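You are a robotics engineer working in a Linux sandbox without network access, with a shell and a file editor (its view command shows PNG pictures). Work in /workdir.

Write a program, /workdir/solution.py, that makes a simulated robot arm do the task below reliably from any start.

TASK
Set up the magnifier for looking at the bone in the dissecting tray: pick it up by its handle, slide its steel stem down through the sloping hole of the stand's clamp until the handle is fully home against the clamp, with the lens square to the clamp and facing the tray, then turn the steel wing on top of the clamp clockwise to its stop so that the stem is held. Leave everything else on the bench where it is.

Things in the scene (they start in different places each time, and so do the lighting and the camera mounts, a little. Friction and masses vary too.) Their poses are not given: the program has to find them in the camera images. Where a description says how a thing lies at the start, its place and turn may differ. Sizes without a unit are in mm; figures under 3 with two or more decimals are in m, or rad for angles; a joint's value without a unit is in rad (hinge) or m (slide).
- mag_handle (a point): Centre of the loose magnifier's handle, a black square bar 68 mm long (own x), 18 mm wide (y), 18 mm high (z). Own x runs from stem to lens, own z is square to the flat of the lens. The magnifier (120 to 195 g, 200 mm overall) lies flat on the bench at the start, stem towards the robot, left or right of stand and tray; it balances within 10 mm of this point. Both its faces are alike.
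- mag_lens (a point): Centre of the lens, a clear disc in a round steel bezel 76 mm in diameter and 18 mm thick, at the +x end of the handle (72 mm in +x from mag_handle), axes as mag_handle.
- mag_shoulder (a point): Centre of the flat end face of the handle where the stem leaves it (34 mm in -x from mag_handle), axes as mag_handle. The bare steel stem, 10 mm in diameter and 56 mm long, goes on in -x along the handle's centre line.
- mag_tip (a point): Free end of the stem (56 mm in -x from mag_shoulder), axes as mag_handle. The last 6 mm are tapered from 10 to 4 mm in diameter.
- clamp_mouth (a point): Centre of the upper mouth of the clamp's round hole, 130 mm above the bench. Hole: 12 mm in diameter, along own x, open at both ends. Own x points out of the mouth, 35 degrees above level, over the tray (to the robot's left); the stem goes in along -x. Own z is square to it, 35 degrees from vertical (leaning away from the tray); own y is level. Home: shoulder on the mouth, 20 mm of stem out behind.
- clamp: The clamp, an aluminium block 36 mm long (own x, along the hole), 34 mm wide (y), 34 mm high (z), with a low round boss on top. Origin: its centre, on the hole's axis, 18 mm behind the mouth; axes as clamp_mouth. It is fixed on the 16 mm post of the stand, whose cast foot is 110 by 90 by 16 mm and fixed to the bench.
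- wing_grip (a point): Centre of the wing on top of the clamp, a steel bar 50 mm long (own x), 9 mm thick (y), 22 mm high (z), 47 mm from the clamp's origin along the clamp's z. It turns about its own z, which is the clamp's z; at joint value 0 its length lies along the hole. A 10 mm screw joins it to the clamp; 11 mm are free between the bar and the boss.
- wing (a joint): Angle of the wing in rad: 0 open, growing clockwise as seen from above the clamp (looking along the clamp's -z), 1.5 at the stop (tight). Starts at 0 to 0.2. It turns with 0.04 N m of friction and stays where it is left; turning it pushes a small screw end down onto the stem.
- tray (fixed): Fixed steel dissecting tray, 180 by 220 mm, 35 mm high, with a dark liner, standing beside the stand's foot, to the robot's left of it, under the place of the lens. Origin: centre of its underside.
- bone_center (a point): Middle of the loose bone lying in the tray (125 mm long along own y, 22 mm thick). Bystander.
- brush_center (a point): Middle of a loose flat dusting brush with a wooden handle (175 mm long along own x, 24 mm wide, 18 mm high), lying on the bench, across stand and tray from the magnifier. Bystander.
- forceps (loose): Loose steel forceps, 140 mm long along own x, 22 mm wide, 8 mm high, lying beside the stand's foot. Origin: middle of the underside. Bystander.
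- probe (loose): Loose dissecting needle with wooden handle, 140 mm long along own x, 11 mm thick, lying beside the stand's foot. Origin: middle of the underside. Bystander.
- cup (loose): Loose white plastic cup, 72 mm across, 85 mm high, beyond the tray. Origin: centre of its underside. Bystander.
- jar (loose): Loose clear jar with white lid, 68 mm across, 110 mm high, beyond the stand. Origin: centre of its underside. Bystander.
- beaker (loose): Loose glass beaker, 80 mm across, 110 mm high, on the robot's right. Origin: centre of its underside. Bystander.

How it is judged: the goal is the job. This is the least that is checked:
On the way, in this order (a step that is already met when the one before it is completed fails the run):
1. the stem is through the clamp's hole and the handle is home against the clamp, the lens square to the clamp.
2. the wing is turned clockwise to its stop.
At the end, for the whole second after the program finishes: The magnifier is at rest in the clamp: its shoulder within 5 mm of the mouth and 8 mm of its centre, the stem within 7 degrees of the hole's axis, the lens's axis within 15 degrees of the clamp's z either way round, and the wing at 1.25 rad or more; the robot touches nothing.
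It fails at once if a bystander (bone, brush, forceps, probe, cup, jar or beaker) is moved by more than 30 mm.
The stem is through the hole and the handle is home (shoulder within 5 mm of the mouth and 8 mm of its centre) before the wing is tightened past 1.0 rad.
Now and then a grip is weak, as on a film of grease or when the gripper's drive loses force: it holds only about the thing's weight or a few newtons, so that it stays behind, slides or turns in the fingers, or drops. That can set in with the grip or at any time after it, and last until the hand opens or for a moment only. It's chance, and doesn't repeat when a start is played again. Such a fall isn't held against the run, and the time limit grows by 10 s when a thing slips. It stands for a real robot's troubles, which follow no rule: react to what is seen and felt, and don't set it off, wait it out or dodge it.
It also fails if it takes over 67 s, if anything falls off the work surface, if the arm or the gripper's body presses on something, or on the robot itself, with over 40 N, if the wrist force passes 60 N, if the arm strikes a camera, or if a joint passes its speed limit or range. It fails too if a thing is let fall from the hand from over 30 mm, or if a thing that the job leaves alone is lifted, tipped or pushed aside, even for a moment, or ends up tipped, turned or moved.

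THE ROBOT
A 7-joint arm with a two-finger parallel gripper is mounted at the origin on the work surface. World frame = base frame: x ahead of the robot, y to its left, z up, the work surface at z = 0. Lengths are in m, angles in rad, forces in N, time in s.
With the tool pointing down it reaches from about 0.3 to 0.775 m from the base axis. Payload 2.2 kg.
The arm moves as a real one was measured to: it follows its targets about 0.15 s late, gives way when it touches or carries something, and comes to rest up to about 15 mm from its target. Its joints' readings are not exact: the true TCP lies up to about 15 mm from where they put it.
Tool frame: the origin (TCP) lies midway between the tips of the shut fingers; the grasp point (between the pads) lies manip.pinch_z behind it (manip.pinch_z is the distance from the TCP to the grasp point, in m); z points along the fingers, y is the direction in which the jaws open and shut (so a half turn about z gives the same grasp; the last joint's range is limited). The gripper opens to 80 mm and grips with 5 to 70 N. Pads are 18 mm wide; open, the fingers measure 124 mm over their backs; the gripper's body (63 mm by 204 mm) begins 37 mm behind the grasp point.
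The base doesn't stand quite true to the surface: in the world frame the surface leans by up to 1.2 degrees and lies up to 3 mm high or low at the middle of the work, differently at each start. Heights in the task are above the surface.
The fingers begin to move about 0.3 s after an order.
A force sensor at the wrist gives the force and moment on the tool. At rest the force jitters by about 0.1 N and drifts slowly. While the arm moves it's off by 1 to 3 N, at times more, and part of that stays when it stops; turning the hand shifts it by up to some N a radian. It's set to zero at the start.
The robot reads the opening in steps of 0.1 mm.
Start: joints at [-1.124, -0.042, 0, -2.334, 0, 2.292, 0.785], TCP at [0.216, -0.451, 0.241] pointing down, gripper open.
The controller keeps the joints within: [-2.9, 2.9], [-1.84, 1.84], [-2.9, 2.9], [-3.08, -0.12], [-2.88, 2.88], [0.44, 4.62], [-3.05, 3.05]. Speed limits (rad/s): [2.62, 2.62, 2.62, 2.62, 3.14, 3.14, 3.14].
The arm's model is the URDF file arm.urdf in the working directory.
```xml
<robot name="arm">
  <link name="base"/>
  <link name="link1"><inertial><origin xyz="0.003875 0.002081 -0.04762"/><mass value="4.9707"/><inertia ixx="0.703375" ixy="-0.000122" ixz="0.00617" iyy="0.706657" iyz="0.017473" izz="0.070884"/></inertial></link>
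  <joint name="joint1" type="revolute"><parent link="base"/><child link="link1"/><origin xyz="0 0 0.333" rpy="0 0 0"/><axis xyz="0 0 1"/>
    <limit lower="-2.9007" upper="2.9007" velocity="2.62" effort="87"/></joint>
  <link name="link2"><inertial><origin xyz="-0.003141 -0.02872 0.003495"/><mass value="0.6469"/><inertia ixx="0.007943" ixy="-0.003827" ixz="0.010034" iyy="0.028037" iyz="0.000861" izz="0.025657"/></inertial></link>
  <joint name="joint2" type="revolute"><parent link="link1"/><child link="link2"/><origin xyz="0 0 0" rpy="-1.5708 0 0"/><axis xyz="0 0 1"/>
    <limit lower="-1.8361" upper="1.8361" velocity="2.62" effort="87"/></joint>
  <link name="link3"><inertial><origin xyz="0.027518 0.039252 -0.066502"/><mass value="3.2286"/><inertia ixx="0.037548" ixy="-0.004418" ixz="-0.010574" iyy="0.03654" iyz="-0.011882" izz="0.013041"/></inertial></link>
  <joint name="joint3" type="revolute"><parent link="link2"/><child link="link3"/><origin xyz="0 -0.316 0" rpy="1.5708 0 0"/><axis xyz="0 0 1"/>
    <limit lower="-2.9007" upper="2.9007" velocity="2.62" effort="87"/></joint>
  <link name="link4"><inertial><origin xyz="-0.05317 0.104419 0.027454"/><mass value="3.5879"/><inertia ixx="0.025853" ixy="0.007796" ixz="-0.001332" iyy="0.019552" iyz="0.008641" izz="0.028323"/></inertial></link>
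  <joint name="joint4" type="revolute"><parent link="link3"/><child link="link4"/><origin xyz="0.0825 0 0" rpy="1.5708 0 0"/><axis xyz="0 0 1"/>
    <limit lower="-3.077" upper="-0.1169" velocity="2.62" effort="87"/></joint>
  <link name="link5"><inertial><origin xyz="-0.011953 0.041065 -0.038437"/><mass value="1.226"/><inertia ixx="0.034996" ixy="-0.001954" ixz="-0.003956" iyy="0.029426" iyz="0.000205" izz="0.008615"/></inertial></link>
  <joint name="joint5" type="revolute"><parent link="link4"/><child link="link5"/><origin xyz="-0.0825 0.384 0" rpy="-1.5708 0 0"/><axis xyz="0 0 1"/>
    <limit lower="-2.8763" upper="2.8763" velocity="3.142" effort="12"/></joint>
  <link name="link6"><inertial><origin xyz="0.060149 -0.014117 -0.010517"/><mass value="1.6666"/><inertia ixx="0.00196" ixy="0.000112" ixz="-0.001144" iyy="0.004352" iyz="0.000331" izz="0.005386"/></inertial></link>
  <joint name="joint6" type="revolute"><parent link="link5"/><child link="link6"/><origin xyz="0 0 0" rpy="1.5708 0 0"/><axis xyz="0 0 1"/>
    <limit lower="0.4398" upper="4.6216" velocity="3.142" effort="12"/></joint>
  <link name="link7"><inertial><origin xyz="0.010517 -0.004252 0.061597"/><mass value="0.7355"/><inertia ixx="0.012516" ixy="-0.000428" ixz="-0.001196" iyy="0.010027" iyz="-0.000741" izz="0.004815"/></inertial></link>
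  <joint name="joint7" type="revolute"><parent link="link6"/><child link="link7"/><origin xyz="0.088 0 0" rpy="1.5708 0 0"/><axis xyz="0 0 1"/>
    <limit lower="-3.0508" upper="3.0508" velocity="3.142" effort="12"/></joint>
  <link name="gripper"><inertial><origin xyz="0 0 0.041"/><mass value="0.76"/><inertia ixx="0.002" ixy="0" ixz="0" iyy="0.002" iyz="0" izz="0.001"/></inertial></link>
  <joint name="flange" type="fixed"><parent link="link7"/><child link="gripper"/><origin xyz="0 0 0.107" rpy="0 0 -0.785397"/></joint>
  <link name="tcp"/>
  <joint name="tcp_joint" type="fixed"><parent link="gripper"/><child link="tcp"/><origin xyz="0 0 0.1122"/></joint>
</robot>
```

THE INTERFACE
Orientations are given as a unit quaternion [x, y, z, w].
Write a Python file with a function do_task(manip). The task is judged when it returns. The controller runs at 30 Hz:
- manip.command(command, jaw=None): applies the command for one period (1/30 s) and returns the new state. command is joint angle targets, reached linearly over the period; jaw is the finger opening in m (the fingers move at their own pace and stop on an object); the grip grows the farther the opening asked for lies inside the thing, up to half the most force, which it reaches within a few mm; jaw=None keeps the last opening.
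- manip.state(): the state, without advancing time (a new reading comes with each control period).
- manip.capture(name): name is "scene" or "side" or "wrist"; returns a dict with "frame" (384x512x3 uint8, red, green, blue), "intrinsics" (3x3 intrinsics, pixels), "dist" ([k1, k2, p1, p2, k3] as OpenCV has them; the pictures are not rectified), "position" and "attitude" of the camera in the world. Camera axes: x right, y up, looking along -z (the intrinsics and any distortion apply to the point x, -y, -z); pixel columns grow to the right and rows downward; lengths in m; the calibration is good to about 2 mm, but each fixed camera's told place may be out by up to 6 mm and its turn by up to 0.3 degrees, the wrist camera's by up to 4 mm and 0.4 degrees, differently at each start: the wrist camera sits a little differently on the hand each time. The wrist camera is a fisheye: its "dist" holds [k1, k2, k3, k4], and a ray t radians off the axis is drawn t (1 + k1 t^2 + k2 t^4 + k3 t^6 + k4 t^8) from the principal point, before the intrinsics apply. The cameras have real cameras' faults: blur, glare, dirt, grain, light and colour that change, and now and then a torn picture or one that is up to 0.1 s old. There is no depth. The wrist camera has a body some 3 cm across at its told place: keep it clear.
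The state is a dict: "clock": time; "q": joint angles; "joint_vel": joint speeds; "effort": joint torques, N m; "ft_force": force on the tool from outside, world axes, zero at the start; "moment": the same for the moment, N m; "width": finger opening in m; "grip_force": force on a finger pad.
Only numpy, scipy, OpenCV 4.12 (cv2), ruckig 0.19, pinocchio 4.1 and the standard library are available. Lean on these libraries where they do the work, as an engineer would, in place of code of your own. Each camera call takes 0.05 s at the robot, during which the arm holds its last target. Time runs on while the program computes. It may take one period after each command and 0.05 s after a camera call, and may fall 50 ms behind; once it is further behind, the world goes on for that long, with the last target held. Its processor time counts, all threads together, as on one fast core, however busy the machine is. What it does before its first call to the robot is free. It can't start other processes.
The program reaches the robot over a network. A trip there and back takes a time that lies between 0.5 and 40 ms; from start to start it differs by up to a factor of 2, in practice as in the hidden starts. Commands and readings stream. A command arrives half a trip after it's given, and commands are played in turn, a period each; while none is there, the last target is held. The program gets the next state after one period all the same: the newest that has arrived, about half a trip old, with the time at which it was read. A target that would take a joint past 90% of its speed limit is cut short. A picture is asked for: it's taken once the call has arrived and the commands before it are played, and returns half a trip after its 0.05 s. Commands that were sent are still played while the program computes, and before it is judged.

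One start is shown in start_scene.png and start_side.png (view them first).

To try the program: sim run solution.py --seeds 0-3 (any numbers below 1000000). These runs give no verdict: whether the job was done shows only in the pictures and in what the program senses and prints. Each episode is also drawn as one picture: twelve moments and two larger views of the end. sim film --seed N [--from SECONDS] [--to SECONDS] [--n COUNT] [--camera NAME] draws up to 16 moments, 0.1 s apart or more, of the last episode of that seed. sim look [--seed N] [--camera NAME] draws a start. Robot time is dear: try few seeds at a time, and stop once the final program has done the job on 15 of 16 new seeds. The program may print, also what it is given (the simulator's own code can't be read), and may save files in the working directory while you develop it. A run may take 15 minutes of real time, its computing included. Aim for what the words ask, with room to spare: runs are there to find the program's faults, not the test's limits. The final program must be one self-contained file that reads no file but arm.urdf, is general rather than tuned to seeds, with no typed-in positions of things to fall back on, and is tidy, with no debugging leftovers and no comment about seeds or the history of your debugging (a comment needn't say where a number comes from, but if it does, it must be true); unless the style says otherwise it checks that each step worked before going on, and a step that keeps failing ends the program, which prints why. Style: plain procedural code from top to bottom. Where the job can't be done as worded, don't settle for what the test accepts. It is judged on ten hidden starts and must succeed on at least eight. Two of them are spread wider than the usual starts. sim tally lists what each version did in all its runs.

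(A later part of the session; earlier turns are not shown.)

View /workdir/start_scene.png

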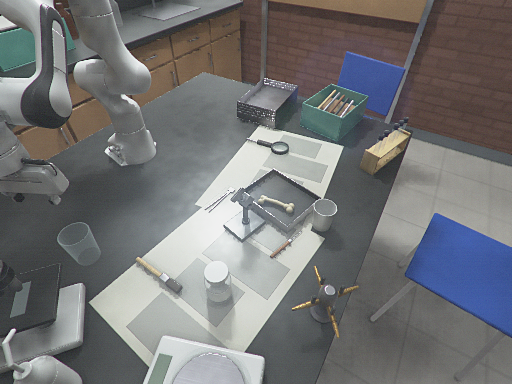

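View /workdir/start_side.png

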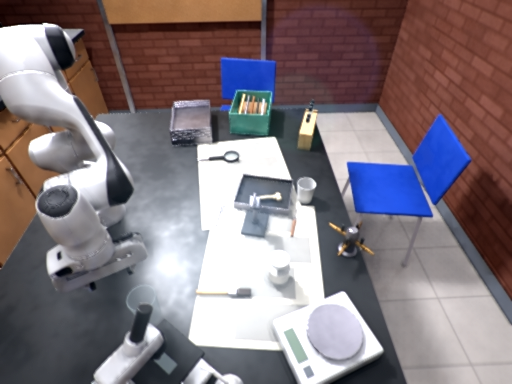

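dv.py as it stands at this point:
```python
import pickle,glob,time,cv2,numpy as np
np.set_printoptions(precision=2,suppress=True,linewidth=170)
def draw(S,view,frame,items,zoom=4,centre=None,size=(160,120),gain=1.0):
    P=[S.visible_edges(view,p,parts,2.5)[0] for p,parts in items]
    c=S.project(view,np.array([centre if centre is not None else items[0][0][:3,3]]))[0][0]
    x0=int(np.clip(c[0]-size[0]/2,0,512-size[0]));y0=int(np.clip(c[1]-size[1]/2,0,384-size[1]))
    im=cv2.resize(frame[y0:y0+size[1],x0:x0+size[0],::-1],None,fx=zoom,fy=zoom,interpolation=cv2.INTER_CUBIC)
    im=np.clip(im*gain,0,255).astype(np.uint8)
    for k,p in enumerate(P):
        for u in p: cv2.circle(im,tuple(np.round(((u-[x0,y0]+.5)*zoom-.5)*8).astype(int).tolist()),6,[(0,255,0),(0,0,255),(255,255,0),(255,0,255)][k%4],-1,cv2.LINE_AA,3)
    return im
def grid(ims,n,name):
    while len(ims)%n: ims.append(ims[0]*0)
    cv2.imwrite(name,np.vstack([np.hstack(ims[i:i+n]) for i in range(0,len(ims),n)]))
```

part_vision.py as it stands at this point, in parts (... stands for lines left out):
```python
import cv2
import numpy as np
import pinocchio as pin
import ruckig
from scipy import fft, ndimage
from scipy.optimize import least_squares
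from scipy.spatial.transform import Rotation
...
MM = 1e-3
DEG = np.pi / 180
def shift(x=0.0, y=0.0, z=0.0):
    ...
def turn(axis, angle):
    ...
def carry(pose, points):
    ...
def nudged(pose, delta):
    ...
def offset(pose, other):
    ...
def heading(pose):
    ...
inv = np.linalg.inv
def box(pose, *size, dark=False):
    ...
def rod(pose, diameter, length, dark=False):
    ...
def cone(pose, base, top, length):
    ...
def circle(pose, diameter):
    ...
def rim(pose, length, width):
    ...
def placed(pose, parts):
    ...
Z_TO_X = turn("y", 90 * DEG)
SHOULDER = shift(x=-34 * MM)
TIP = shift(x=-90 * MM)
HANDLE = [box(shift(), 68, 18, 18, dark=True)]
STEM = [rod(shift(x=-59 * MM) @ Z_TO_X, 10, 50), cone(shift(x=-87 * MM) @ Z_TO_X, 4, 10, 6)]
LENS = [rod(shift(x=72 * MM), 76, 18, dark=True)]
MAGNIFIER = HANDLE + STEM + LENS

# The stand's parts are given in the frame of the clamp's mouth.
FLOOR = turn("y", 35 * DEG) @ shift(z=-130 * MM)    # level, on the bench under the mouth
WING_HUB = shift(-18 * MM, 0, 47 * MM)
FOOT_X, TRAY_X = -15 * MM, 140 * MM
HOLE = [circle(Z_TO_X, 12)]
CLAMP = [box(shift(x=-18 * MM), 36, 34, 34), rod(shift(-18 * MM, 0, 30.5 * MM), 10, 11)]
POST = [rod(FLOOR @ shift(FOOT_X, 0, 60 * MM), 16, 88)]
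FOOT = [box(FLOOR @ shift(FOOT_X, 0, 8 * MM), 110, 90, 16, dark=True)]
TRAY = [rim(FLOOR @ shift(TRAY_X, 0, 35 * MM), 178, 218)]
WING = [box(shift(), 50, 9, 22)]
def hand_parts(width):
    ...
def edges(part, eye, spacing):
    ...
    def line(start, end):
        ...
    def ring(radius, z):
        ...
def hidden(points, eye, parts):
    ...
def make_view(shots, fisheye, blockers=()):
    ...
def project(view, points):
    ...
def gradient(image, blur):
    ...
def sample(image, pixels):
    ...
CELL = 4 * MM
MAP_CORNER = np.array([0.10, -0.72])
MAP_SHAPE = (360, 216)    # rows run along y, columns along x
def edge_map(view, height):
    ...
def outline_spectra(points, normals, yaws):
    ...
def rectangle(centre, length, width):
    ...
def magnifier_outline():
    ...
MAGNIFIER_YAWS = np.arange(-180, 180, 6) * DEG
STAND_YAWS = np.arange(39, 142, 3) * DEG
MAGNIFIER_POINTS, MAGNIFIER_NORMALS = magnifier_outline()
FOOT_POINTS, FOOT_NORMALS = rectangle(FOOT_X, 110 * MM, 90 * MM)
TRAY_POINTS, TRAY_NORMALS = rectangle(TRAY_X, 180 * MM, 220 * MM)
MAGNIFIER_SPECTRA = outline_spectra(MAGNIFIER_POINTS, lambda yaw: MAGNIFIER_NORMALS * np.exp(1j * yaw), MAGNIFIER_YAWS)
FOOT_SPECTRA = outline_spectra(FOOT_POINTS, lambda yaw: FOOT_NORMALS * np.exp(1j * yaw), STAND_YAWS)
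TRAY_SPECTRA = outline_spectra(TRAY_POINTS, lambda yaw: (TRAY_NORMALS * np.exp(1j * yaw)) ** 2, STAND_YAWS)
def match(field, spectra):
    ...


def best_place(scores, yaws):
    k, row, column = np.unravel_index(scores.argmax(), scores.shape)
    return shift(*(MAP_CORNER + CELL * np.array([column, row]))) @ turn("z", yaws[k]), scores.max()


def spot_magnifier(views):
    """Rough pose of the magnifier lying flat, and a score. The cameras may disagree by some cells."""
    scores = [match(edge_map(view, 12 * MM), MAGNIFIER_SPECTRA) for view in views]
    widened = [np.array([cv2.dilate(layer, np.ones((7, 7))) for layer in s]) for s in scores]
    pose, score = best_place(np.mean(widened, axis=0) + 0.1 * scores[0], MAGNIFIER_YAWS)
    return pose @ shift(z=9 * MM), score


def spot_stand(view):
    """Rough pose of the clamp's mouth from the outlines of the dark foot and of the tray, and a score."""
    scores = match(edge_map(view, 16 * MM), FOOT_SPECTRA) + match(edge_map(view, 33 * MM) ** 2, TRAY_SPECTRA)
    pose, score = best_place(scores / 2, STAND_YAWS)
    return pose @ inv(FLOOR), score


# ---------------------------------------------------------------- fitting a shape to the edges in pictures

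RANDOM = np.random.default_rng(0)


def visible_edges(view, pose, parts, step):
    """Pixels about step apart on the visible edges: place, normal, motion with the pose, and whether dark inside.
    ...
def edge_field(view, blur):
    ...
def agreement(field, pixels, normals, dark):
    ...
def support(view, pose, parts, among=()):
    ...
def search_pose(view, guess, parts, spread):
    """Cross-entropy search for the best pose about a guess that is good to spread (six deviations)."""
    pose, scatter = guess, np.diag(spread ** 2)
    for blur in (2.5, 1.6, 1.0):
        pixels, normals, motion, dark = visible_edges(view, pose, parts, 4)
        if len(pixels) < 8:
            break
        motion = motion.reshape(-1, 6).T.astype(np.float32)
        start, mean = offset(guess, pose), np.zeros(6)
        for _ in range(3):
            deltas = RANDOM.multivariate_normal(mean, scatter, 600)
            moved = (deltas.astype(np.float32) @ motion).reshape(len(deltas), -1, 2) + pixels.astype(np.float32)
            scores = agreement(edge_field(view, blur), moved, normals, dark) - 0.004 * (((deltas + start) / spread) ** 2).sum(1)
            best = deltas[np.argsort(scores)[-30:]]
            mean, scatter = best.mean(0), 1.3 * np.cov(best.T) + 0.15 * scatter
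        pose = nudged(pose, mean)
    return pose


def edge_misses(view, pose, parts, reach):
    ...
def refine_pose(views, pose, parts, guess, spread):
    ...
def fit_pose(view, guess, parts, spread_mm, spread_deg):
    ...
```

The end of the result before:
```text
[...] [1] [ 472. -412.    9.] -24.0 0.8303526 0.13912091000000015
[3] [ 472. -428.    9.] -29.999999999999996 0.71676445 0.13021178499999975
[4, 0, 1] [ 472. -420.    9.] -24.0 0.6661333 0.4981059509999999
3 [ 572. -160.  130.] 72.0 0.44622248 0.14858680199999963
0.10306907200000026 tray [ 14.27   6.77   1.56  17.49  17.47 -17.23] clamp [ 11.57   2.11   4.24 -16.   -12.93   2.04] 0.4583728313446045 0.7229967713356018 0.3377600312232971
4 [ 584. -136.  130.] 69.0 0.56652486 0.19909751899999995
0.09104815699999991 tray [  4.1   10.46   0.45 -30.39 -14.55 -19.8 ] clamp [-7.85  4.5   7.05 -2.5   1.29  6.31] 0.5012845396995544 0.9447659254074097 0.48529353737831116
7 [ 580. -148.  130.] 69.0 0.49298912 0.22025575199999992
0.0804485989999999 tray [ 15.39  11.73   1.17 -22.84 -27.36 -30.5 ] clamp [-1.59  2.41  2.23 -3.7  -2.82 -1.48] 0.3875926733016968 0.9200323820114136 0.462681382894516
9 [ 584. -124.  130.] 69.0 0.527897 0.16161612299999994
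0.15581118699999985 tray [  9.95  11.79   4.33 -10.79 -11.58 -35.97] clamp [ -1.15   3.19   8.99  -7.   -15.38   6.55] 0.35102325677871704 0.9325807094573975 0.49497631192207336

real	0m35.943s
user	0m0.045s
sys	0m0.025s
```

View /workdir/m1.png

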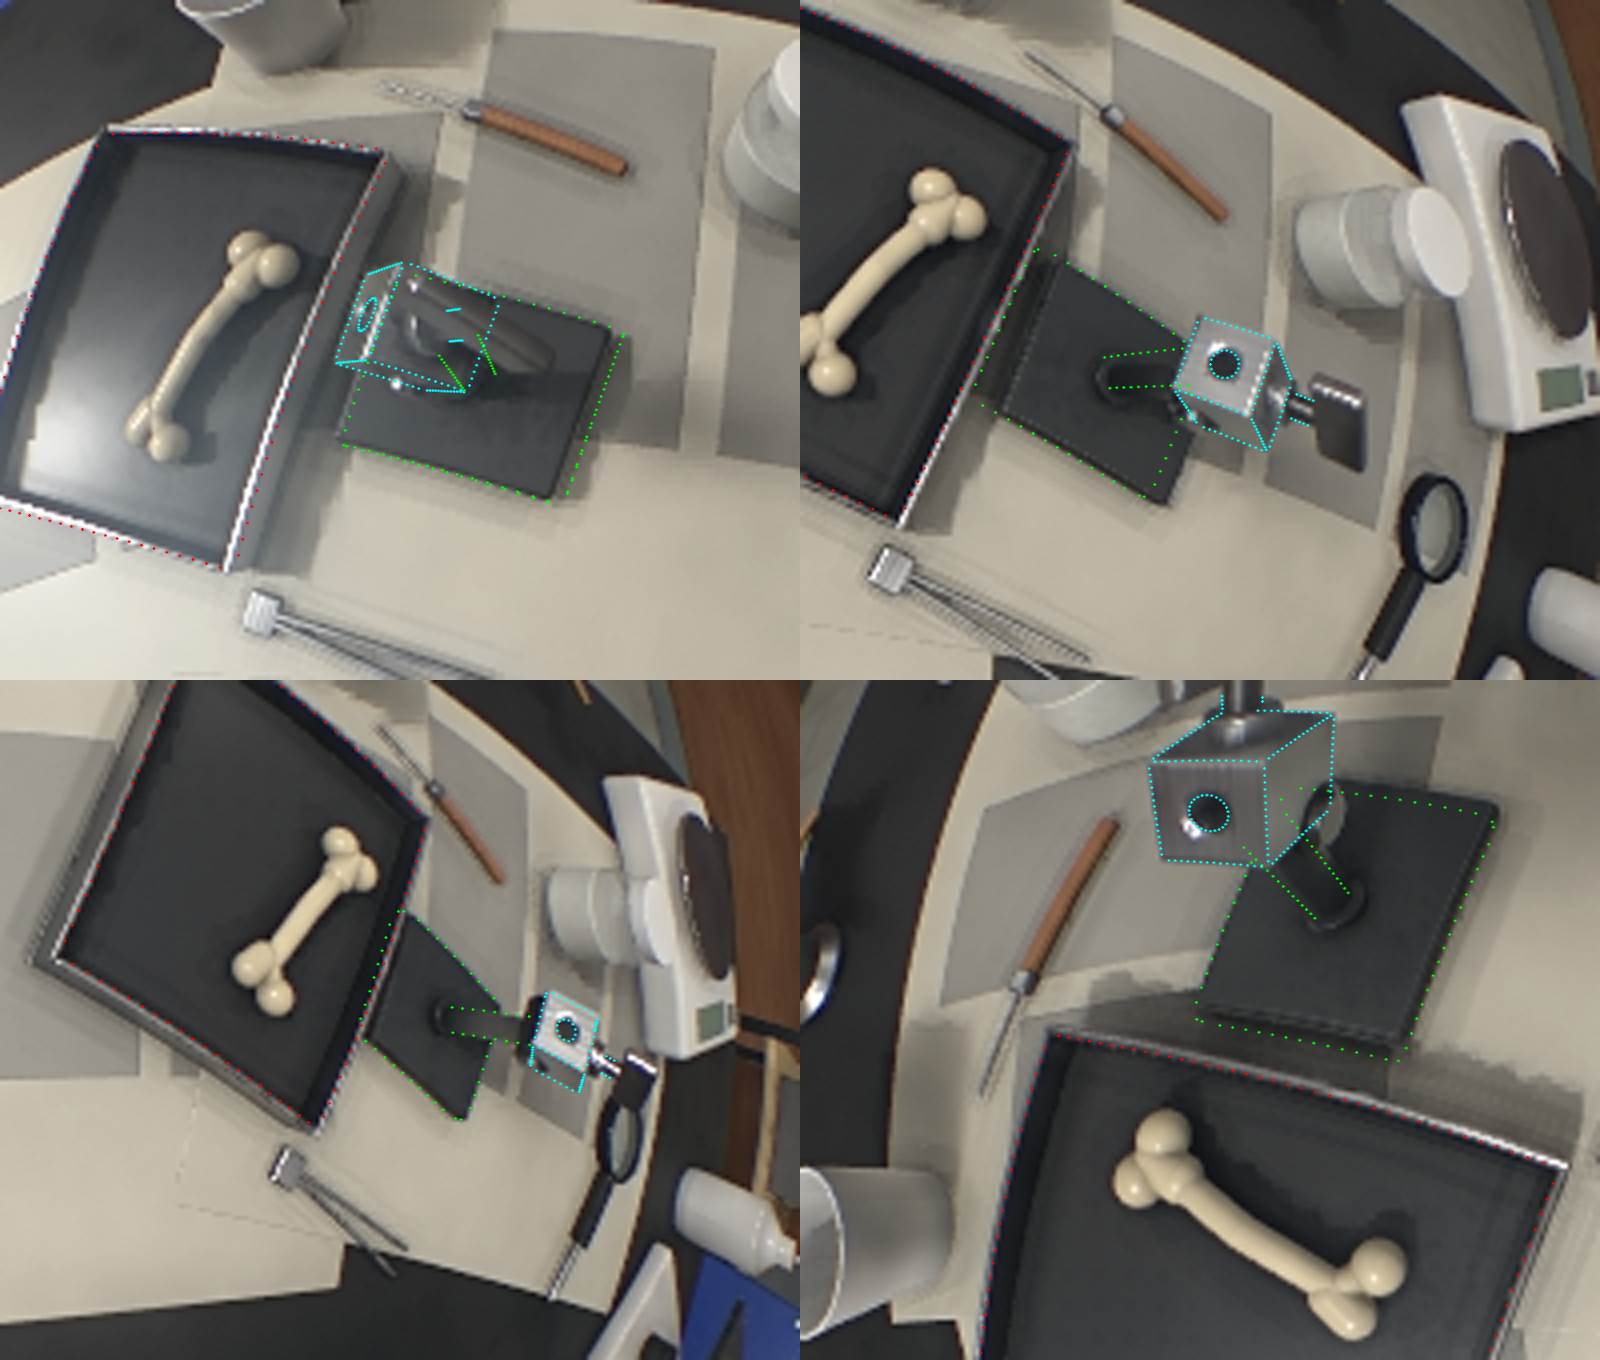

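```bash
cd /workdir; python3 - <<'EOF'
s=open('part_vision.py').read()
a=s.index('def spot_magnifier'); b=s.index('# ---------------------------------------------------------------- fitting')
s=s[:a]+'''def widen(scores, cells):
    """Scores made tolerant to a shift of some cells, still highest where they were."""
    window = np.ones((2 * cells + 1, 2 * cells + 1), np.uint8)
    return 0.9 * np.array([cv2.dilate(layer, window) for layer in scores]) + 0.1 * scores


def spot_magnifier(views):
    """Rough pose of the magnifier lying flat, and a score."""
    scores = sum(widen(match(edge_map(view, 12 * MM), MAGNIFIER_SPECTRA), 2) for view in views)
    pose, score = best_place(scores / len(views), MAGNIFIER_YAWS)
    return pose @ shift(z=9 * MM), score


def spot_stand(views):
    """Rough pose of the clamp's mouth, and a score: a dark foot with the tray somewhere beside it."""
    foot = sum(widen(match(edge_map(view, 12 * MM), FOOT_SPECTRA), 2) for view in views)
    tray = sum(widen(match(edge_map(view, 33 * MM) ** 2, TRAY_SPECTRA), 2) for view in views)
    tray = widen(ndimage.maximum_filter1d(tray, 3, axis=0), 5)
    pose, score = best_place((foot + tray) / (2 * len(views)), STAND_YAWS)
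    return pose @ inv(FLOOR), score


'''+s[b:]
s=s.replace("-15 * MM, 140 * MM","-15 * MM, 148 * MM")
open('part_vision.py','w').write(s)
EOF
cat > t2.py <<'EOF'
from dv import *
import part_vision as S
from part_vision import *
ims=[]
for f in sorted(glob.glob('d/fix*')):
    r=pickle.load(open(f,'rb')); V=[make_view(r[n],False) for n in ['scene','side']]
    t=time.process_time(); m,ms=spot_magnifier(V); p,ps=spot_stand(V); t=time.process_time()-t
    fo=fit_pose(V[0],p,FOOT,[8,8,2],[.3,.3,3]); tr=fit_pose(V[0],p,TRAY,[12,12,2],[.3,.3,4])
    print(m[:2,3]*1e3,round(heading(m)/DEG),round(ms,2),p[:2,3]*1e3,round(heading(p)/DEG),round(ps,2),round(t,2),[round(spot_magnifier([v])[1],2) for v in V],offset(fo@FLOOR,tr@FLOOR)[[0,1,5]]*1e3)
    ims.append(draw(S,V[0],r['scene'][0]['frame'],[(p,FOOT+CLAMP+TRAY),(m,MAGNIFIER)],zoom=2,size=(220,230),centre=[.52,-.05,0]))
grid(ims,4,'m1.png')
EOF
python3 t2.py
```

View /workdir/m1.png

```text
[ 468. -412.] -24 0.73 [ 572. -140.] 72 0.48 0.76 [np.float32(0.71), np.float32(0.76)] [  1.15   3.09 -29.42]
[576. 256.] 30 0.65 [ 600. -236.] 81 0.52 0.76 [np.float32(0.62), np.float32(0.68)] [  3.23  -5.96 -27.78]
[432. 364.] 6 0.57 [544. -36.] 93 0.46 0.71 [np.float32(0.56), np.float32(0.63)] [ -4.66  -3.88 -30.7 ]
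[ 500. -236.] -18 0.67 [532. -64.] 69 0.52 0.73 [np.float32(0.67), np.float32(0.68)] [ 2.05  0.55 17.08]
[460. 216.] -24 0.61 [ 536. -144.] 69 0.6 0.78 [np.float32(0.57), np.float32(0.67)] [ 3.39 -0.08 -9.77]
[ 452. -264.] 24 0.61 [528.   4.] 75 0.43 0.68 [np.float32(0.69), np.float32(0.53)] [  0.95  -2.   -18.38]
[ 540. -236.] 6 0.64 [476. -52.] 78 0.59 0.71 [np.float32(0.58), np.float32(0.72)] [ 5.63 -0.88 -0.03]
[560. 312.] 18 0.58 [448. -80.] 78 0.5 0.68 [np.float32(0.55), np.float32(0.62)] [ 1.55  2.54 -8.93]
[ 436. -388.] 6 0.71 [ 584. -184.] 84 0.53 0.69 [np.float32(0.73), np.float32(0.73)] [ 7.58  1.76 42.89]
[536. 208.] -6 0.62 [ 476. -100.] 87 0.56 0.67 [np.float32(0.61), np.float32(0.68)] [ 3.88 -5.25  3.91]
[524. 268.] 24 0.61 [ 480. -196.] 75 0.45 0.66 [np.float32(0.59), np.float32(0.66)] [  0.01 -17.21   9.83]
[512. 352.] 36 0.6 [ 476. -232.] 69 0.58 0.62 [np.float32(0.6), np.float32(0.63)] [-1.64  4.57 15.14]
[ 408. -320.] 6 0.69 [620. -92.] 75 0.49 0.69 [np.float32(0.65), np.float32(0.72)] [ -7.2   10.82 -39.03]
[ 564. -220.] 24 0.63 [548. -40.] 72 0.59 0.72 [np.float32(0.53), np.float32(0.75)] [-2.42 -8.52 18.65]
[548. 228.] 6 0.62 [600. -76.] 90 0.57 0.65 [np.float32(0.64), np.float32(0.65)] [ 1.14 -8.12 34.07]
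[408. 320.] 24 0.53 [444. -32.] 72 0.54 0.74 [np.float32(0.56), np.float32(0.52)] [  2.71  -5.48 -11.89]
```

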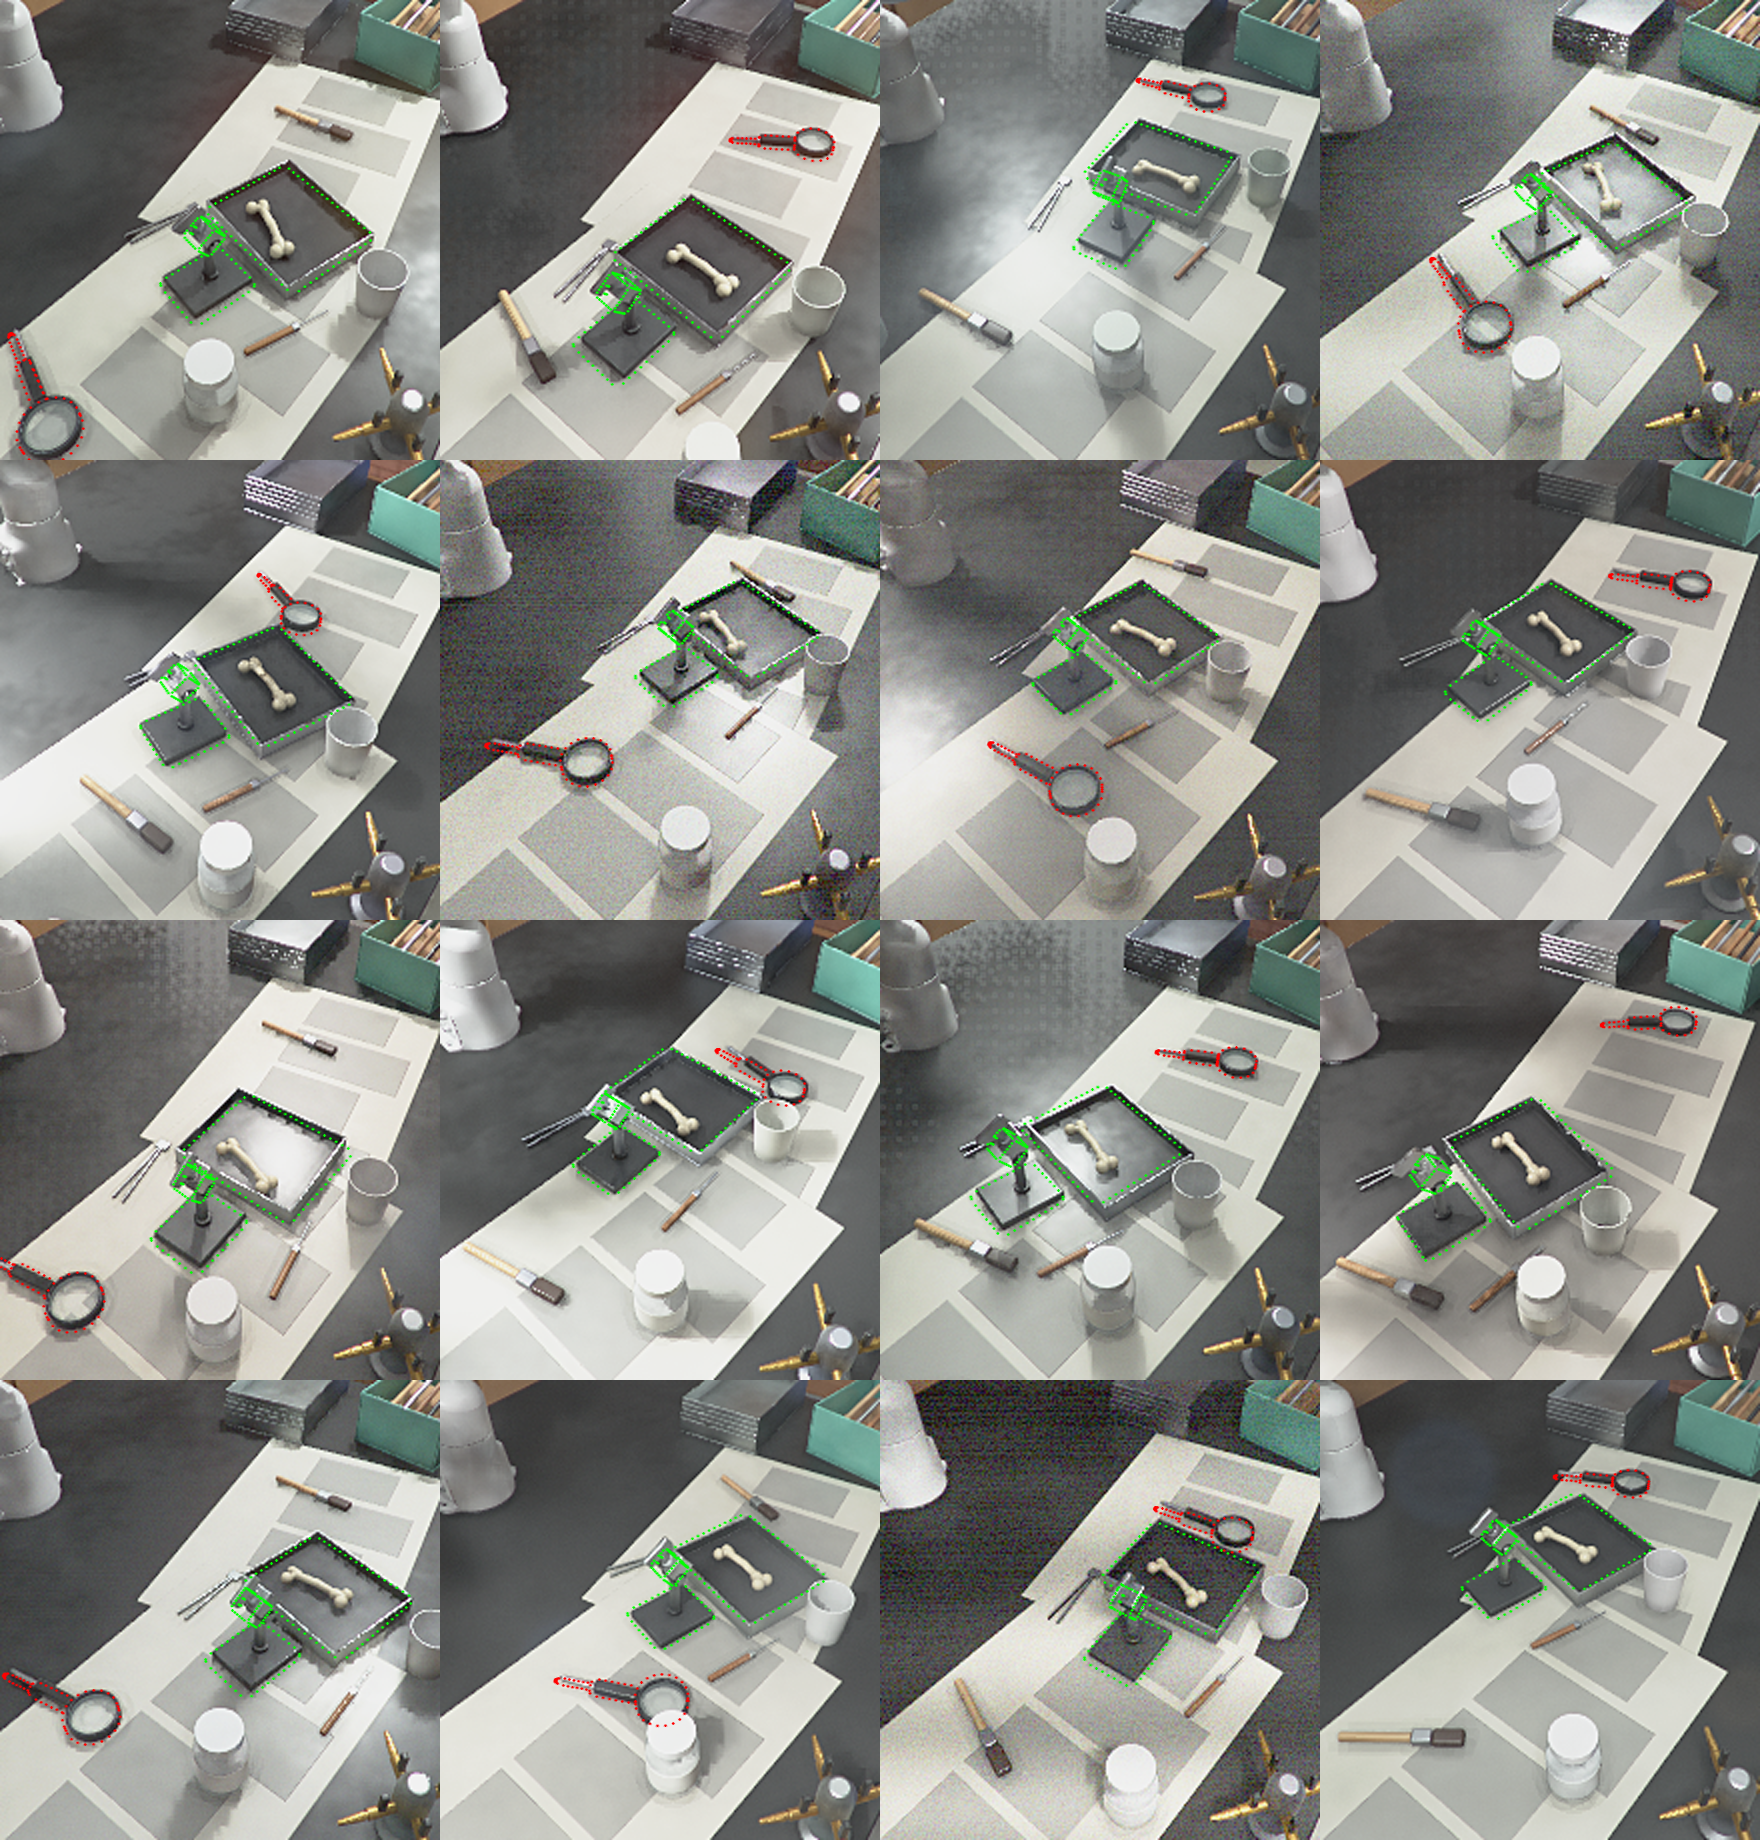

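```bash
cd /workdir; cat > part_motion.py <<'EOF'


# ---------------------------------------------------------------- the arm

MODEL = pin.buildModelFromUrdf("arm.urdf")
DATA = MODEL.createData()
TCP, FLANGE = MODEL.getFrameId("tcp"), MODEL.getFrameId("gripper")
LOWER, UPPER = MODEL.lowerPositionLimit, MODEL.upperPositionLimit
RATE = 30
JOINT_SPEED = np.array([1.3, 1.1, 1.3, 1.3, 1.6, 1.6, 2.0])

# The arm is a soft spring-damper, in its joints and at its flange, with dry friction in the joints.
JOINT_STIFFNESS, JOINT_DAMPING = np.diag([42, 30, 50, 24, 35, 26, 10]), np.diag([4.5, 6, 5, 5, 3, 2, 1])
FLANGE_STIFFNESS, FLANGE_DAMPING = np.diag([750] * 3 + [14] * 3), np.diag([36] * 3 + [1.9] * 3)
FRICTION = np.array([0.65, 1.0, 0.55, 0.8, 0.68, 0.95, 0.44])


def tool_pose(q):
    pin.framesForwardKinematics(MODEL, DATA, np.asarray(q, float))
    return DATA.oMf[TCP].homogeneous.copy()


def jacobian(q, frame):
    return pin.computeFrameJacobian(MODEL, DATA, q, frame, pin.LOCAL)


def track(pose, q):
    """Joint angles near q that give the pose, sparing joints that are close to a limit."""
    for _ in range(3):
        freedom = np.clip(np.minimum(q - LOWER, UPPER - q) / 0.2 - 0.3, 0.01, 1)
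        slopes = jacobian(q, TCP)
        error = offset(tool_pose(q), pose)
        q = q + freedom * (slopes.T @ np.linalg.solve(slopes * freedom @ slopes.T + 1e-6 * np.eye(6), error))
    return q


def posture(pose, near):
    """Joint angles for a pose, clear of the limits and with the elbow up, or None if it is out of reach."""
    def misfit(q):
        return np.r_[offset(tool_pose(q), pose) * np.repeat([100, 30], 3), 0.05 * q[2], 0.05 * q[4]]

    options = []
    for last in (-2.2, 0.0, 2.2):
        seed = np.array([np.arctan2(pose[1, 3], pose[0, 3]), 0.3, 0, -2.0, 0, 2.3, last])
        if abs(offset(tool_pose(seed), pose)[5]) > 1.6:
            continue
        q = least_squares(misfit, seed, bounds=(LOWER + 0.2, UPPER - 0.2), max_nfev=30).x
        if np.abs(misfit(q)[:6]).max() < 0.05:
            options.append((abs(q[2]) + abs(q[4]) + 0.05 * abs(q[6] - near[6]), q))
    return min(options, key=lambda option: option[0])[1] if options else None


def start_arm(manip):
    state = manip.state()
    q = np.array(state["q"], float)
    return SimpleNamespace(manip=manip, state=state, q=q, speed=np.zeros(7), recent=[q] * 5, jaw=0.08,
                           sliding=np.zeros(7), trim=np.zeros(7))


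def step(arm, q, free=True):
    """One period towards q. The target leads by what the arm's damping, inertia and friction take.

    In free space a slow integral removes the rest of the error; in contact it is held, so the arm stays soft.
    """
    speed = (q - arm.q) * RATE
    acceleration = np.clip((speed - arm.speed) * RATE, -6, 6)
    arm.sliding += (np.sign(speed) - arm.sliding) * np.minimum(1, np.abs(q - arm.q) / 0.0005)
    slopes = jacobian(q, FLANGE)
    stiffness = JOINT_STIFFNESS + slopes.T @ FLANGE_STIFFNESS @ slopes
    damping = JOINT_DAMPING + slopes.T @ FLANGE_DAMPING @ slopes
    inertia = pin.rnea(MODEL, DATA, q, speed, acceleration) - pin.computeGeneralizedGravity(MODEL, DATA, q)
    arm.recent = arm.recent[1:] + [q]
    if free:
        lag = 0.7 * arm.recent[2] + 0.3 * arm.recent[1] - arm.state["q"]
        gain = 3.0 / (1 + (np.abs(speed).max() / 0.3) ** 2)
        arm.trim = np.clip(arm.trim + gain / RATE * stiffness @ lag, -3, 3)
    torque = damping @ speed + inertia + FRICTION * arm.sliding + arm.trim
    arm.q, arm.speed = q, speed
    arm.state = arm.manip.command(np.clip(q + np.linalg.solve(stiffness, torque), LOWER + 0.01, UPPER - 0.01), arm.jaw)


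def wait(arm, seconds, free=True):
    for _ in range(round(seconds * RATE)):
        step(arm, arm.q, free)


def progress(speed, acceleration):
    """A jerk-limited run from 0 to 1, sampled at the controller's rate."""
    request = ruckig.InputParameter(1)
    request.current_position, request.target_position = [0.0], [1.0]
    request.max_velocity, request.max_acceleration, request.max_jerk = [speed], [acceleration], [8 * acceleration]
    run = ruckig.Trajectory(1)
    ruckig.Ruckig(1).calculate(request, run)
    count = int(np.ceil(run.duration * RATE))
    return [run.at_time(run.duration * (k + 1) / count)[0][0] for k in range(count)]


def swing(arm, pose):
    """Move to a pose in joint space."""
    goal, start = posture(pose, arm.q), arm.q
    if goal is None:
        raise Stuck("a needed pose is out of the arm's reach")
    speed = 1 / max(np.abs((goal - start) / JOINT_SPEED).max(), 1e-3)
    for share in progress(speed, 2.2 * speed):
        step(arm, start + share * (goal - start))


def glide(arm, pose, speed, spin=1.0, until=None, free=True):
    """Move the tool straight to a pose. Stops early, and returns True, if until() comes true."""
    start = tool_pose(arm.q)
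    delta = offset(start, pose)
    rate = 1 / max(np.linalg.norm(delta[:3]) / speed, np.linalg.norm(delta[3:]) / spin, 1e-2)
    for share in progress(rate, (3.5 if speed > 0.1 else 6) * rate):
        step(arm, track(nudged(start, share * delta), arm.q), free)
        if until and until():
            return True
    return False


def hand(arm):
    """The tool's pose as the joints read it."""
    return tool_pose(arm.state["q"])


def relax(arm):
    """Take the place where the arm is for its target, which lets go of any pressure."""
    glide(arm, hand(arm), 0.05, free=False)


def set_jaw(arm, opening, free=True):
    """Order an opening and wait until the fingers have come to rest."""
    arm.jaw = opening
    wait(arm, 0.45, free)
    for _ in range(45):
        before = arm.state["width"]
        wait(arm, 0.07, free)
        if abs(arm.state["width"] - before) < 0.4 * MM:
            break


def look(arm, free=True):
    """A wrist picture, taken once the arm is still."""
    wait(arm, 0.3, free)
    for _ in range(15):
        if np.abs(arm.state["joint_vel"]).max() < 0.015:
            break
        step(arm, arm.q, False)
    shots = [arm.manip.capture("wrist") for _ in range(2)]
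    arm.state = arm.manip.state()
    view = make_view(shots, True, placed(hand(arm), hand_parts(arm.state["width"])))
    view["hand"] = hand(arm)
    return view


def fixed_views(arm):
    return [make_view([arm.manip.capture(name) for _ in range(2)], False) for name in ("scene", "side")]
EOF
cat > part_task.py <<'EOF'


# ---------------------------------------------------------------- the task

class Stuck(Exception):
    """A step that keeps failing."""


FLIP = np.diag([-1.0, 1, -1, 1])
GRASP = shift(2 * MM, 0, -6 * MM) @ turn("y", 15 * DEG) @ FLIP
STAND = CLAMP + HOLE + FOOT


def note(*a):
    print(*a)


def do_task(manip):
    arm = start_arm(manip)
    views = fixed_views(arm)
    lying, score = spot_magnifier(views)
    mouth, s2 = spot_stand(views)
    note('rough', lying[:3,3], heading(lying), score, mouth[:3,3], heading(mouth), s2)
    swing(arm, shift(z=0.24) @ lying @ GRASP)
    glide(arm, shift(z=0.125) @ lying @ GRASP, 0.3)
    arm.jaw = 0.05
    view = look(arm)
    lying = fit_pose(view, lying, MAGNIFIER, [12, 12, 8], [1, 1, 4])
    note('lying', lying[:3,3], support(view, lying, MAGNIFIER))
    glide(arm, shift(z=0.015) @ lying @ GRASP, 0.2)
    view = look(arm)
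    lying = fit_pose(view, lying, MAGNIFIER, 2, 1)
    note('lying', lying[:3,3], support(view, lying, MAGNIFIER))
    f0 = arm.state["ft_force"][2]
    hit = glide(arm, shift(z=-0.02) @ lying @ GRASP, 0.03, until=lambda: arm.state["ft_force"][2] - f0 > 3, free=False)
    note('touch', hit, offset(lying @ GRASP, hand(arm)) * 1e3)
    glide(arm, shift(z=hand(arm)[2,3] - (lying @ GRASP)[2,3] + 1.5 * MM) @ lying @ GRASP, 0.05, free=False)
    set_jaw(arm, 0.0, False)
    view = look(arm, False)
    lying = fit_pose(view, lying, HANDLE + STEM, [2, 4, 1], [1, 1, 2])
    held = inv(view["hand"]) @ lying
    note('held', offset(inv(GRASP), held) * 1e3, support(view, lying, HANDLE + STEM), arm.state["width"], arm.state["grip_force"])
    glide(arm, shift(z=0.025) @ hand(arm), 0.1)
    view = look(arm)
    now = fit_pose(view, view["hand"] @ held, HANDLE + STEM, [2, 1, 1], [0.5, 2, 0.5])
    note('held', offset(inv(GRASP), inv(view["hand"]) @ now) * 1e3, support(view, now, HANDLE + STEM))
    glide(arm, shift(z=0.22) @ hand(arm), 0.3)

    def at(d, z=0.0):
        return mouth @ shift(d + 90 * MM, 0, z) @ inv(held)

    swing(arm, at(60 * MM, 70 * MM))
    for d, z, spread, ang in ((None, 0, 12, [1, 1, 3]), (40 * MM, 20 * MM, 3, 1), (15 * MM, 0, 2, 0.7)):
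        if d:
            glide(arm, at(d, z), 0.1)
        view = look(arm)
        now = fit_pose(view, view["hand"] @ held, HANDLE + STEM, [2, 1, 1], [0.5, 2, 0.5])
        note('held', offset(inv(GRASP), inv(view["hand"]) @ now) * 1e3, support(view, now, HANDLE + STEM))
        view["blockers"] += placed(now, MAGNIFIER)
        new = fit_pose(view, mouth, STAND, spread, ang)
        note('mouth', offset(mouth, new) * 1e3, [round(support(view, new, p, STAND), 2) for p in (CLAMP, HOLE, FOOT)])
        mouth = new
    glide(arm, at(8 * MM), 0.03)
    wait(arm, 0.3)
    f0 = arm.state["ft_force"].copy()

    def pushing():
        f = mouth[:3, :3].T @ (arm.state["ft_force"] - f0)
        TRACE.append(np.r_[offset(mouth, hand(arm) @ held @ TIP) * 1e3, f])
        return f[0] > 10

    hit = glide(arm, at(-75 * MM), 0.035, until=pushing, free=False)
    note(hit, np.round(TRACE[::4], 1))
    view = look(arm, False)
    if TRACE[-1][0] > -45:
        return
    set_jaw(arm, 0.04, False)
    glide(arm, mouth @ shift(z=0.1) @ inv(mouth) @ hand(arm), 0.2)

    def over_wing(angle, z):
        return mouth @ WING_HUB @ turn("z", -angle) @ shift(z=z - manip.pinch_z) @ turn("x", np.pi)

    swing(arm, over_wing(0.1, 60 * MM))
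    view = look(arm)
    mouth = fit_pose(view, mouth, STAND + placed(inv(SHOULDER), HANDLE + LENS) + placed(WING_HUB @ turn("z", -0.1), WING), 10, 1.5)
    glide(arm, over_wing(0.1, 2 * MM), 0.12)
    view = look(arm)
    set_jaw(arm, 0.0)
    m0 = arm.state["moment"].copy()
    TRACE.clear()

    def tight():
        m = -mouth[:3, 2] @ (arm.state["moment"] - m0)
        TRACE.append(np.r_[-heading(inv(mouth) @ hand(arm)), m, arm.state["width"] * 1e3, arm.state["ft_force"]])
        return m < -0.5

    hit = glide(arm, over_wing(1.7, 2 * MM), 0.1, 0.9, until=tight, free=False)
    note(hit, np.round(TRACE[::3], 2), TRACE[-1])
    relax(arm)
    set_jaw(arm, 0.04, False)
    glide(arm, over_wing(1.5, 60 * MM), 0.15)
    look(arm)


TRACE = []
EOF
cat > mk.sh <<'EOF'
#!/bin/bash
# builds solution.py and the logging variant dev.py
cat part_vision.py part_motion.py part_task.py > solution.py
cat solution.py wrap.py > dev.py
EOF
cat > wrap.py <<'EOF'


import pickle, time, sys, traceback
np.set_printoptions(precision=2, suppress=True, linewidth=170)
_do = do_task
_LOG = dict(cmd=[], caps=[], fits=[], text=[])
class _M:
    def __init__(s, m): s.m = m; s.pinch_z = m.pinch_z; s.t = 0
    def state(s): return s.m.state()
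    def command(s, c, jaw=None):
        r = s.m.command(c, jaw); s.t = r['clock']
        _LOG['cmd'].append((np.array(c), jaw, r, sys._getframe(1).f_locals.get('q'))); return r
    def capture(s, n):
        r = s.m.capture(n); _LOG['caps'].append((n, r, s.m.state())); return r
_fit = fit_pose
def fit_pose(view, guess, parts, *a, **k):
    r = _fit(view, guess, parts, *a, **k)
    _LOG['fits'].append(dict(cap=len(_LOG['caps']) - 1, guess=guess, parts=parts, args=a, pose=r, blockers=list(view['blockers']), t=_m.t))
    return r
_print = print
def print(*a):
    _print(f'[{_m.t:5.1f}]', *a); _LOG['text'].append((_m.t, ' '.join(map(str, a))))
def do_task(manip):
    global _m
    _m = _M(manip)
    try: _do(_m)
    finally:
        k = _LOG['caps'][0][1]['position']
        name = f'd/run_{int(time.time())%100000}_{int(abs(k[0])*1e6)%10000:04d}.pkl'
        pickle.dump(_LOG, open(name, 'wb')); _print('log', name)
EOF
chmod +x mk.sh; sed -i 's/^import cv2$/from types import SimpleNamespace\n\nimport cv2/; s/for blur in (2.5, 1.6, 1.0):/for blur in (4.0, 2.5, 1.6, 1.0)[int(spread[:3].max() < 6 * MM):]:/' part_vision.py; ./mk.sh
cat > show.py <<'EOF'
import sys
from dv import *
import solution as S
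L=pickle.load(open(sys.argv[1],'rb')); ims=[]
sel=[int(a) for a in sys.argv[2:]] or range(len(L['fits']))
for i in sel:
    f=L['fits'][i]; n,c,s=L['caps'][f['cap']]
    v=S.make_view([c],n=='wrist',f['blockers'])
    im=draw(S,v,c['frame'],[(f['pose'],f['parts'])],zoom=2,size=(256,300),centre=None)
    cv2.putText(im,f"{i} t={f['t']:.1f}",(5,20),0,.6,(0,255,255),2); ims.append(im)
grid(ims,4,'m1.png')
EOF
sim run dev.py --seeds 2
```

```text
seed 2: ran (33.1 s, 0.7 s of it while the program computed)
  peaks (forces smoothed over 0.04 s; joint_speed as a share of its limit): {'wrist_N': 14.66, 'joint_speed': 0.67}
  printed:
    [  0.0] rough [ 0.47 -0.41  0.01] -0.41887902047863906 0.7286573 [ 0.57 -0.14  0.13] 1.2566370614359172 0.48346093
    [  4.2] lying [ 0.47 -0.43  0.01] 0.4688529074192047
    [  5.6] lying [ 0.47 -0.42  0.  ] 0.30673354864120483
    [  6.5] touch True [-3.56 -3.51 -6.41 -6.16  6.06  6.71]
    [  8.1] held [ 0.28  0.22 -6.48 -4.04  2.67 21.4 ] 0.3164537250995636 0.017784 34.97590363025665
    [  9.1] held [  0.1    0.01  -6.79  -1.29 -17.11  10.14] 0.519501268863678
    [ 13.7] held [ 0.07  0.26 -5.8  -2.04 21.11  1.64] 0.4227026402950287
    [ 13.7] mouth [  3.59  -6.77   4.16 -31.07 -12.61  -7.11] [0.39, 0.64, 0.35]
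    [ 15.1] held [-0.2   0.23 -5.7  -0.81 42.11 -0.56] 0.39201620221138
    [ 15.1] mouth [ 2.3   1.19  0.13 -4.57 -5.22 -2.72] [0.25, 0.47, 0.28]
    [ 16.5] held [-0.36  0.22 -5.95 -1.05 43.6   2.55] 0.41287872195243835
    [ 16.5] mouth [ 0.76  0.28 -0.05 -6.68  2.61 -1.19] [0.29, 0.38, 0.25]
    [ 19.9] True [[  6.   -2.3  -2.1   1.4  -0.8   0.4  -0.    0.1  -0.1]
     [  6.   -2.3  -2.1   1.4  -0.8   0.4  -0.1   0.1  -0.1]
     [  5.2  -2.   -2.1   1.6  -0.6   0.2   0.5  -0.3  -0.2]
     [  1.1  -1.3  -1.5   1.2  -0.    0.5  -0.1   0.1  -0. ]
     [ -1.6  -1.   -1.7   0.3  -3.7   2.6   2.   -1.   -1.7]
     [ -3.3  -1.   -2.3  -1.   -5.8   5.4   3.2  -1.8  -2.6]
     [ -8.1  -1.3  -2.8  -1.7  -5.3   7.4   1.3  -2.4  -3.3]
     [-15.1  -1.2  -3.3  -0.9  -4.5   6.3   1.   -1.6  -3.9]
     [-20.1  -1.2  -3.5  -0.1  -4.9   5.2   0.7  -1.1  -3.3]
     [-24.   -1.   -3.6   0.1  -5.1   5.    1.4  -1.5  -3.8]
     [-28.3  -0.9  -3.8   0.1  -5.2   4.9   1.   -1.6  -4.2]
     [-32.8  -0.8  -4.2   0.3  -5.8   4.5   3.2  -1.5  -4.8]
     [-33.8  -1.   -4.4  -0.4  -8.4   4.5   5.6  -0.6  -3.3]
     [-34.8  -1.   -4.6  -0.4 -10.9   5.4   7.6  -0.8  -3.6]
     [-37.1  -1.   -5.    0.5 -12.7   6.3   8.6  -0.7  -4. ]
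     [-41.   -0.9  -5.2   1.  -13.6   6.2   9.2  -0.6  -4. ]
     [-45.5  -0.7  -5.5   1.5 -14.3   5.8   9.1  -0.5  -3.7]
     [-50.1  -0.5  -5.7   2.  -14.5   5.3   9.5  -0.6  -3.8]
     [-54.5  -0.3  -6.1   2.3 -15.4   4.8  17.    1.3  -2.8]]
    [ 29.0] True [[ 0.11  0.    8.89 -0.8   2.19 -2.42]
     [ 0.11  0.    8.89 -0.89  1.96 -2.18]
     [ 0.12 -0.01  8.89  0.43  1.54 -4.38]
     [ 0.18 -0.    8.89  2.59  1.08 -8.47]
     [ 0.27 -0.02  8.89  0.32  1.85 -8.65]
     [ 0.37 -0.08  8.89 -1.79  2.94 -5.99]
     [ 0.45 -0.12  8.89 -3.49  3.3  -3.47]
     [ 0.54 -0.14  8.89 -5.07  4.31 -2.9 ]
     [ 0.63 -0.16  8.89 -5.07  5.34 -2.66]
     [ 0.72 -0.18  9.01 -6.8   5.57 -1.92]
     [ 0.8  -0.19  9.01 -7.84  6.02 -1.59]
     [ 0.89 -0.21  9.01 -7.92  6.59 -1.02]
     [ 0.98 -0.22  9.01 -8.39  7.86  0.15]
     [ 1.07 -0.24  9.01 -8.41  9.33  0.09]
     [ 1.15 -0.26  9.01 -8.98  9.12  0.16]
     [ 1.24 -0.28  9.01 -8.45  9.53  1.08]
     [ 1.33 -0.29  9.01 -9.24 10.26  2.31]
     [ 1.42 -0.31  9.01 -9.54 10.98  2.64]
     [ 1.51 -0.48  9.01 -9.07 10.38  3.24]] [ 1.53 -0.73  9.23 -9.23  9.57  3.95]
    log d/run_21949_5125.pkl
seed 2 drawn, picture: /workdir/pics/film_18_2.png
1 run
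```

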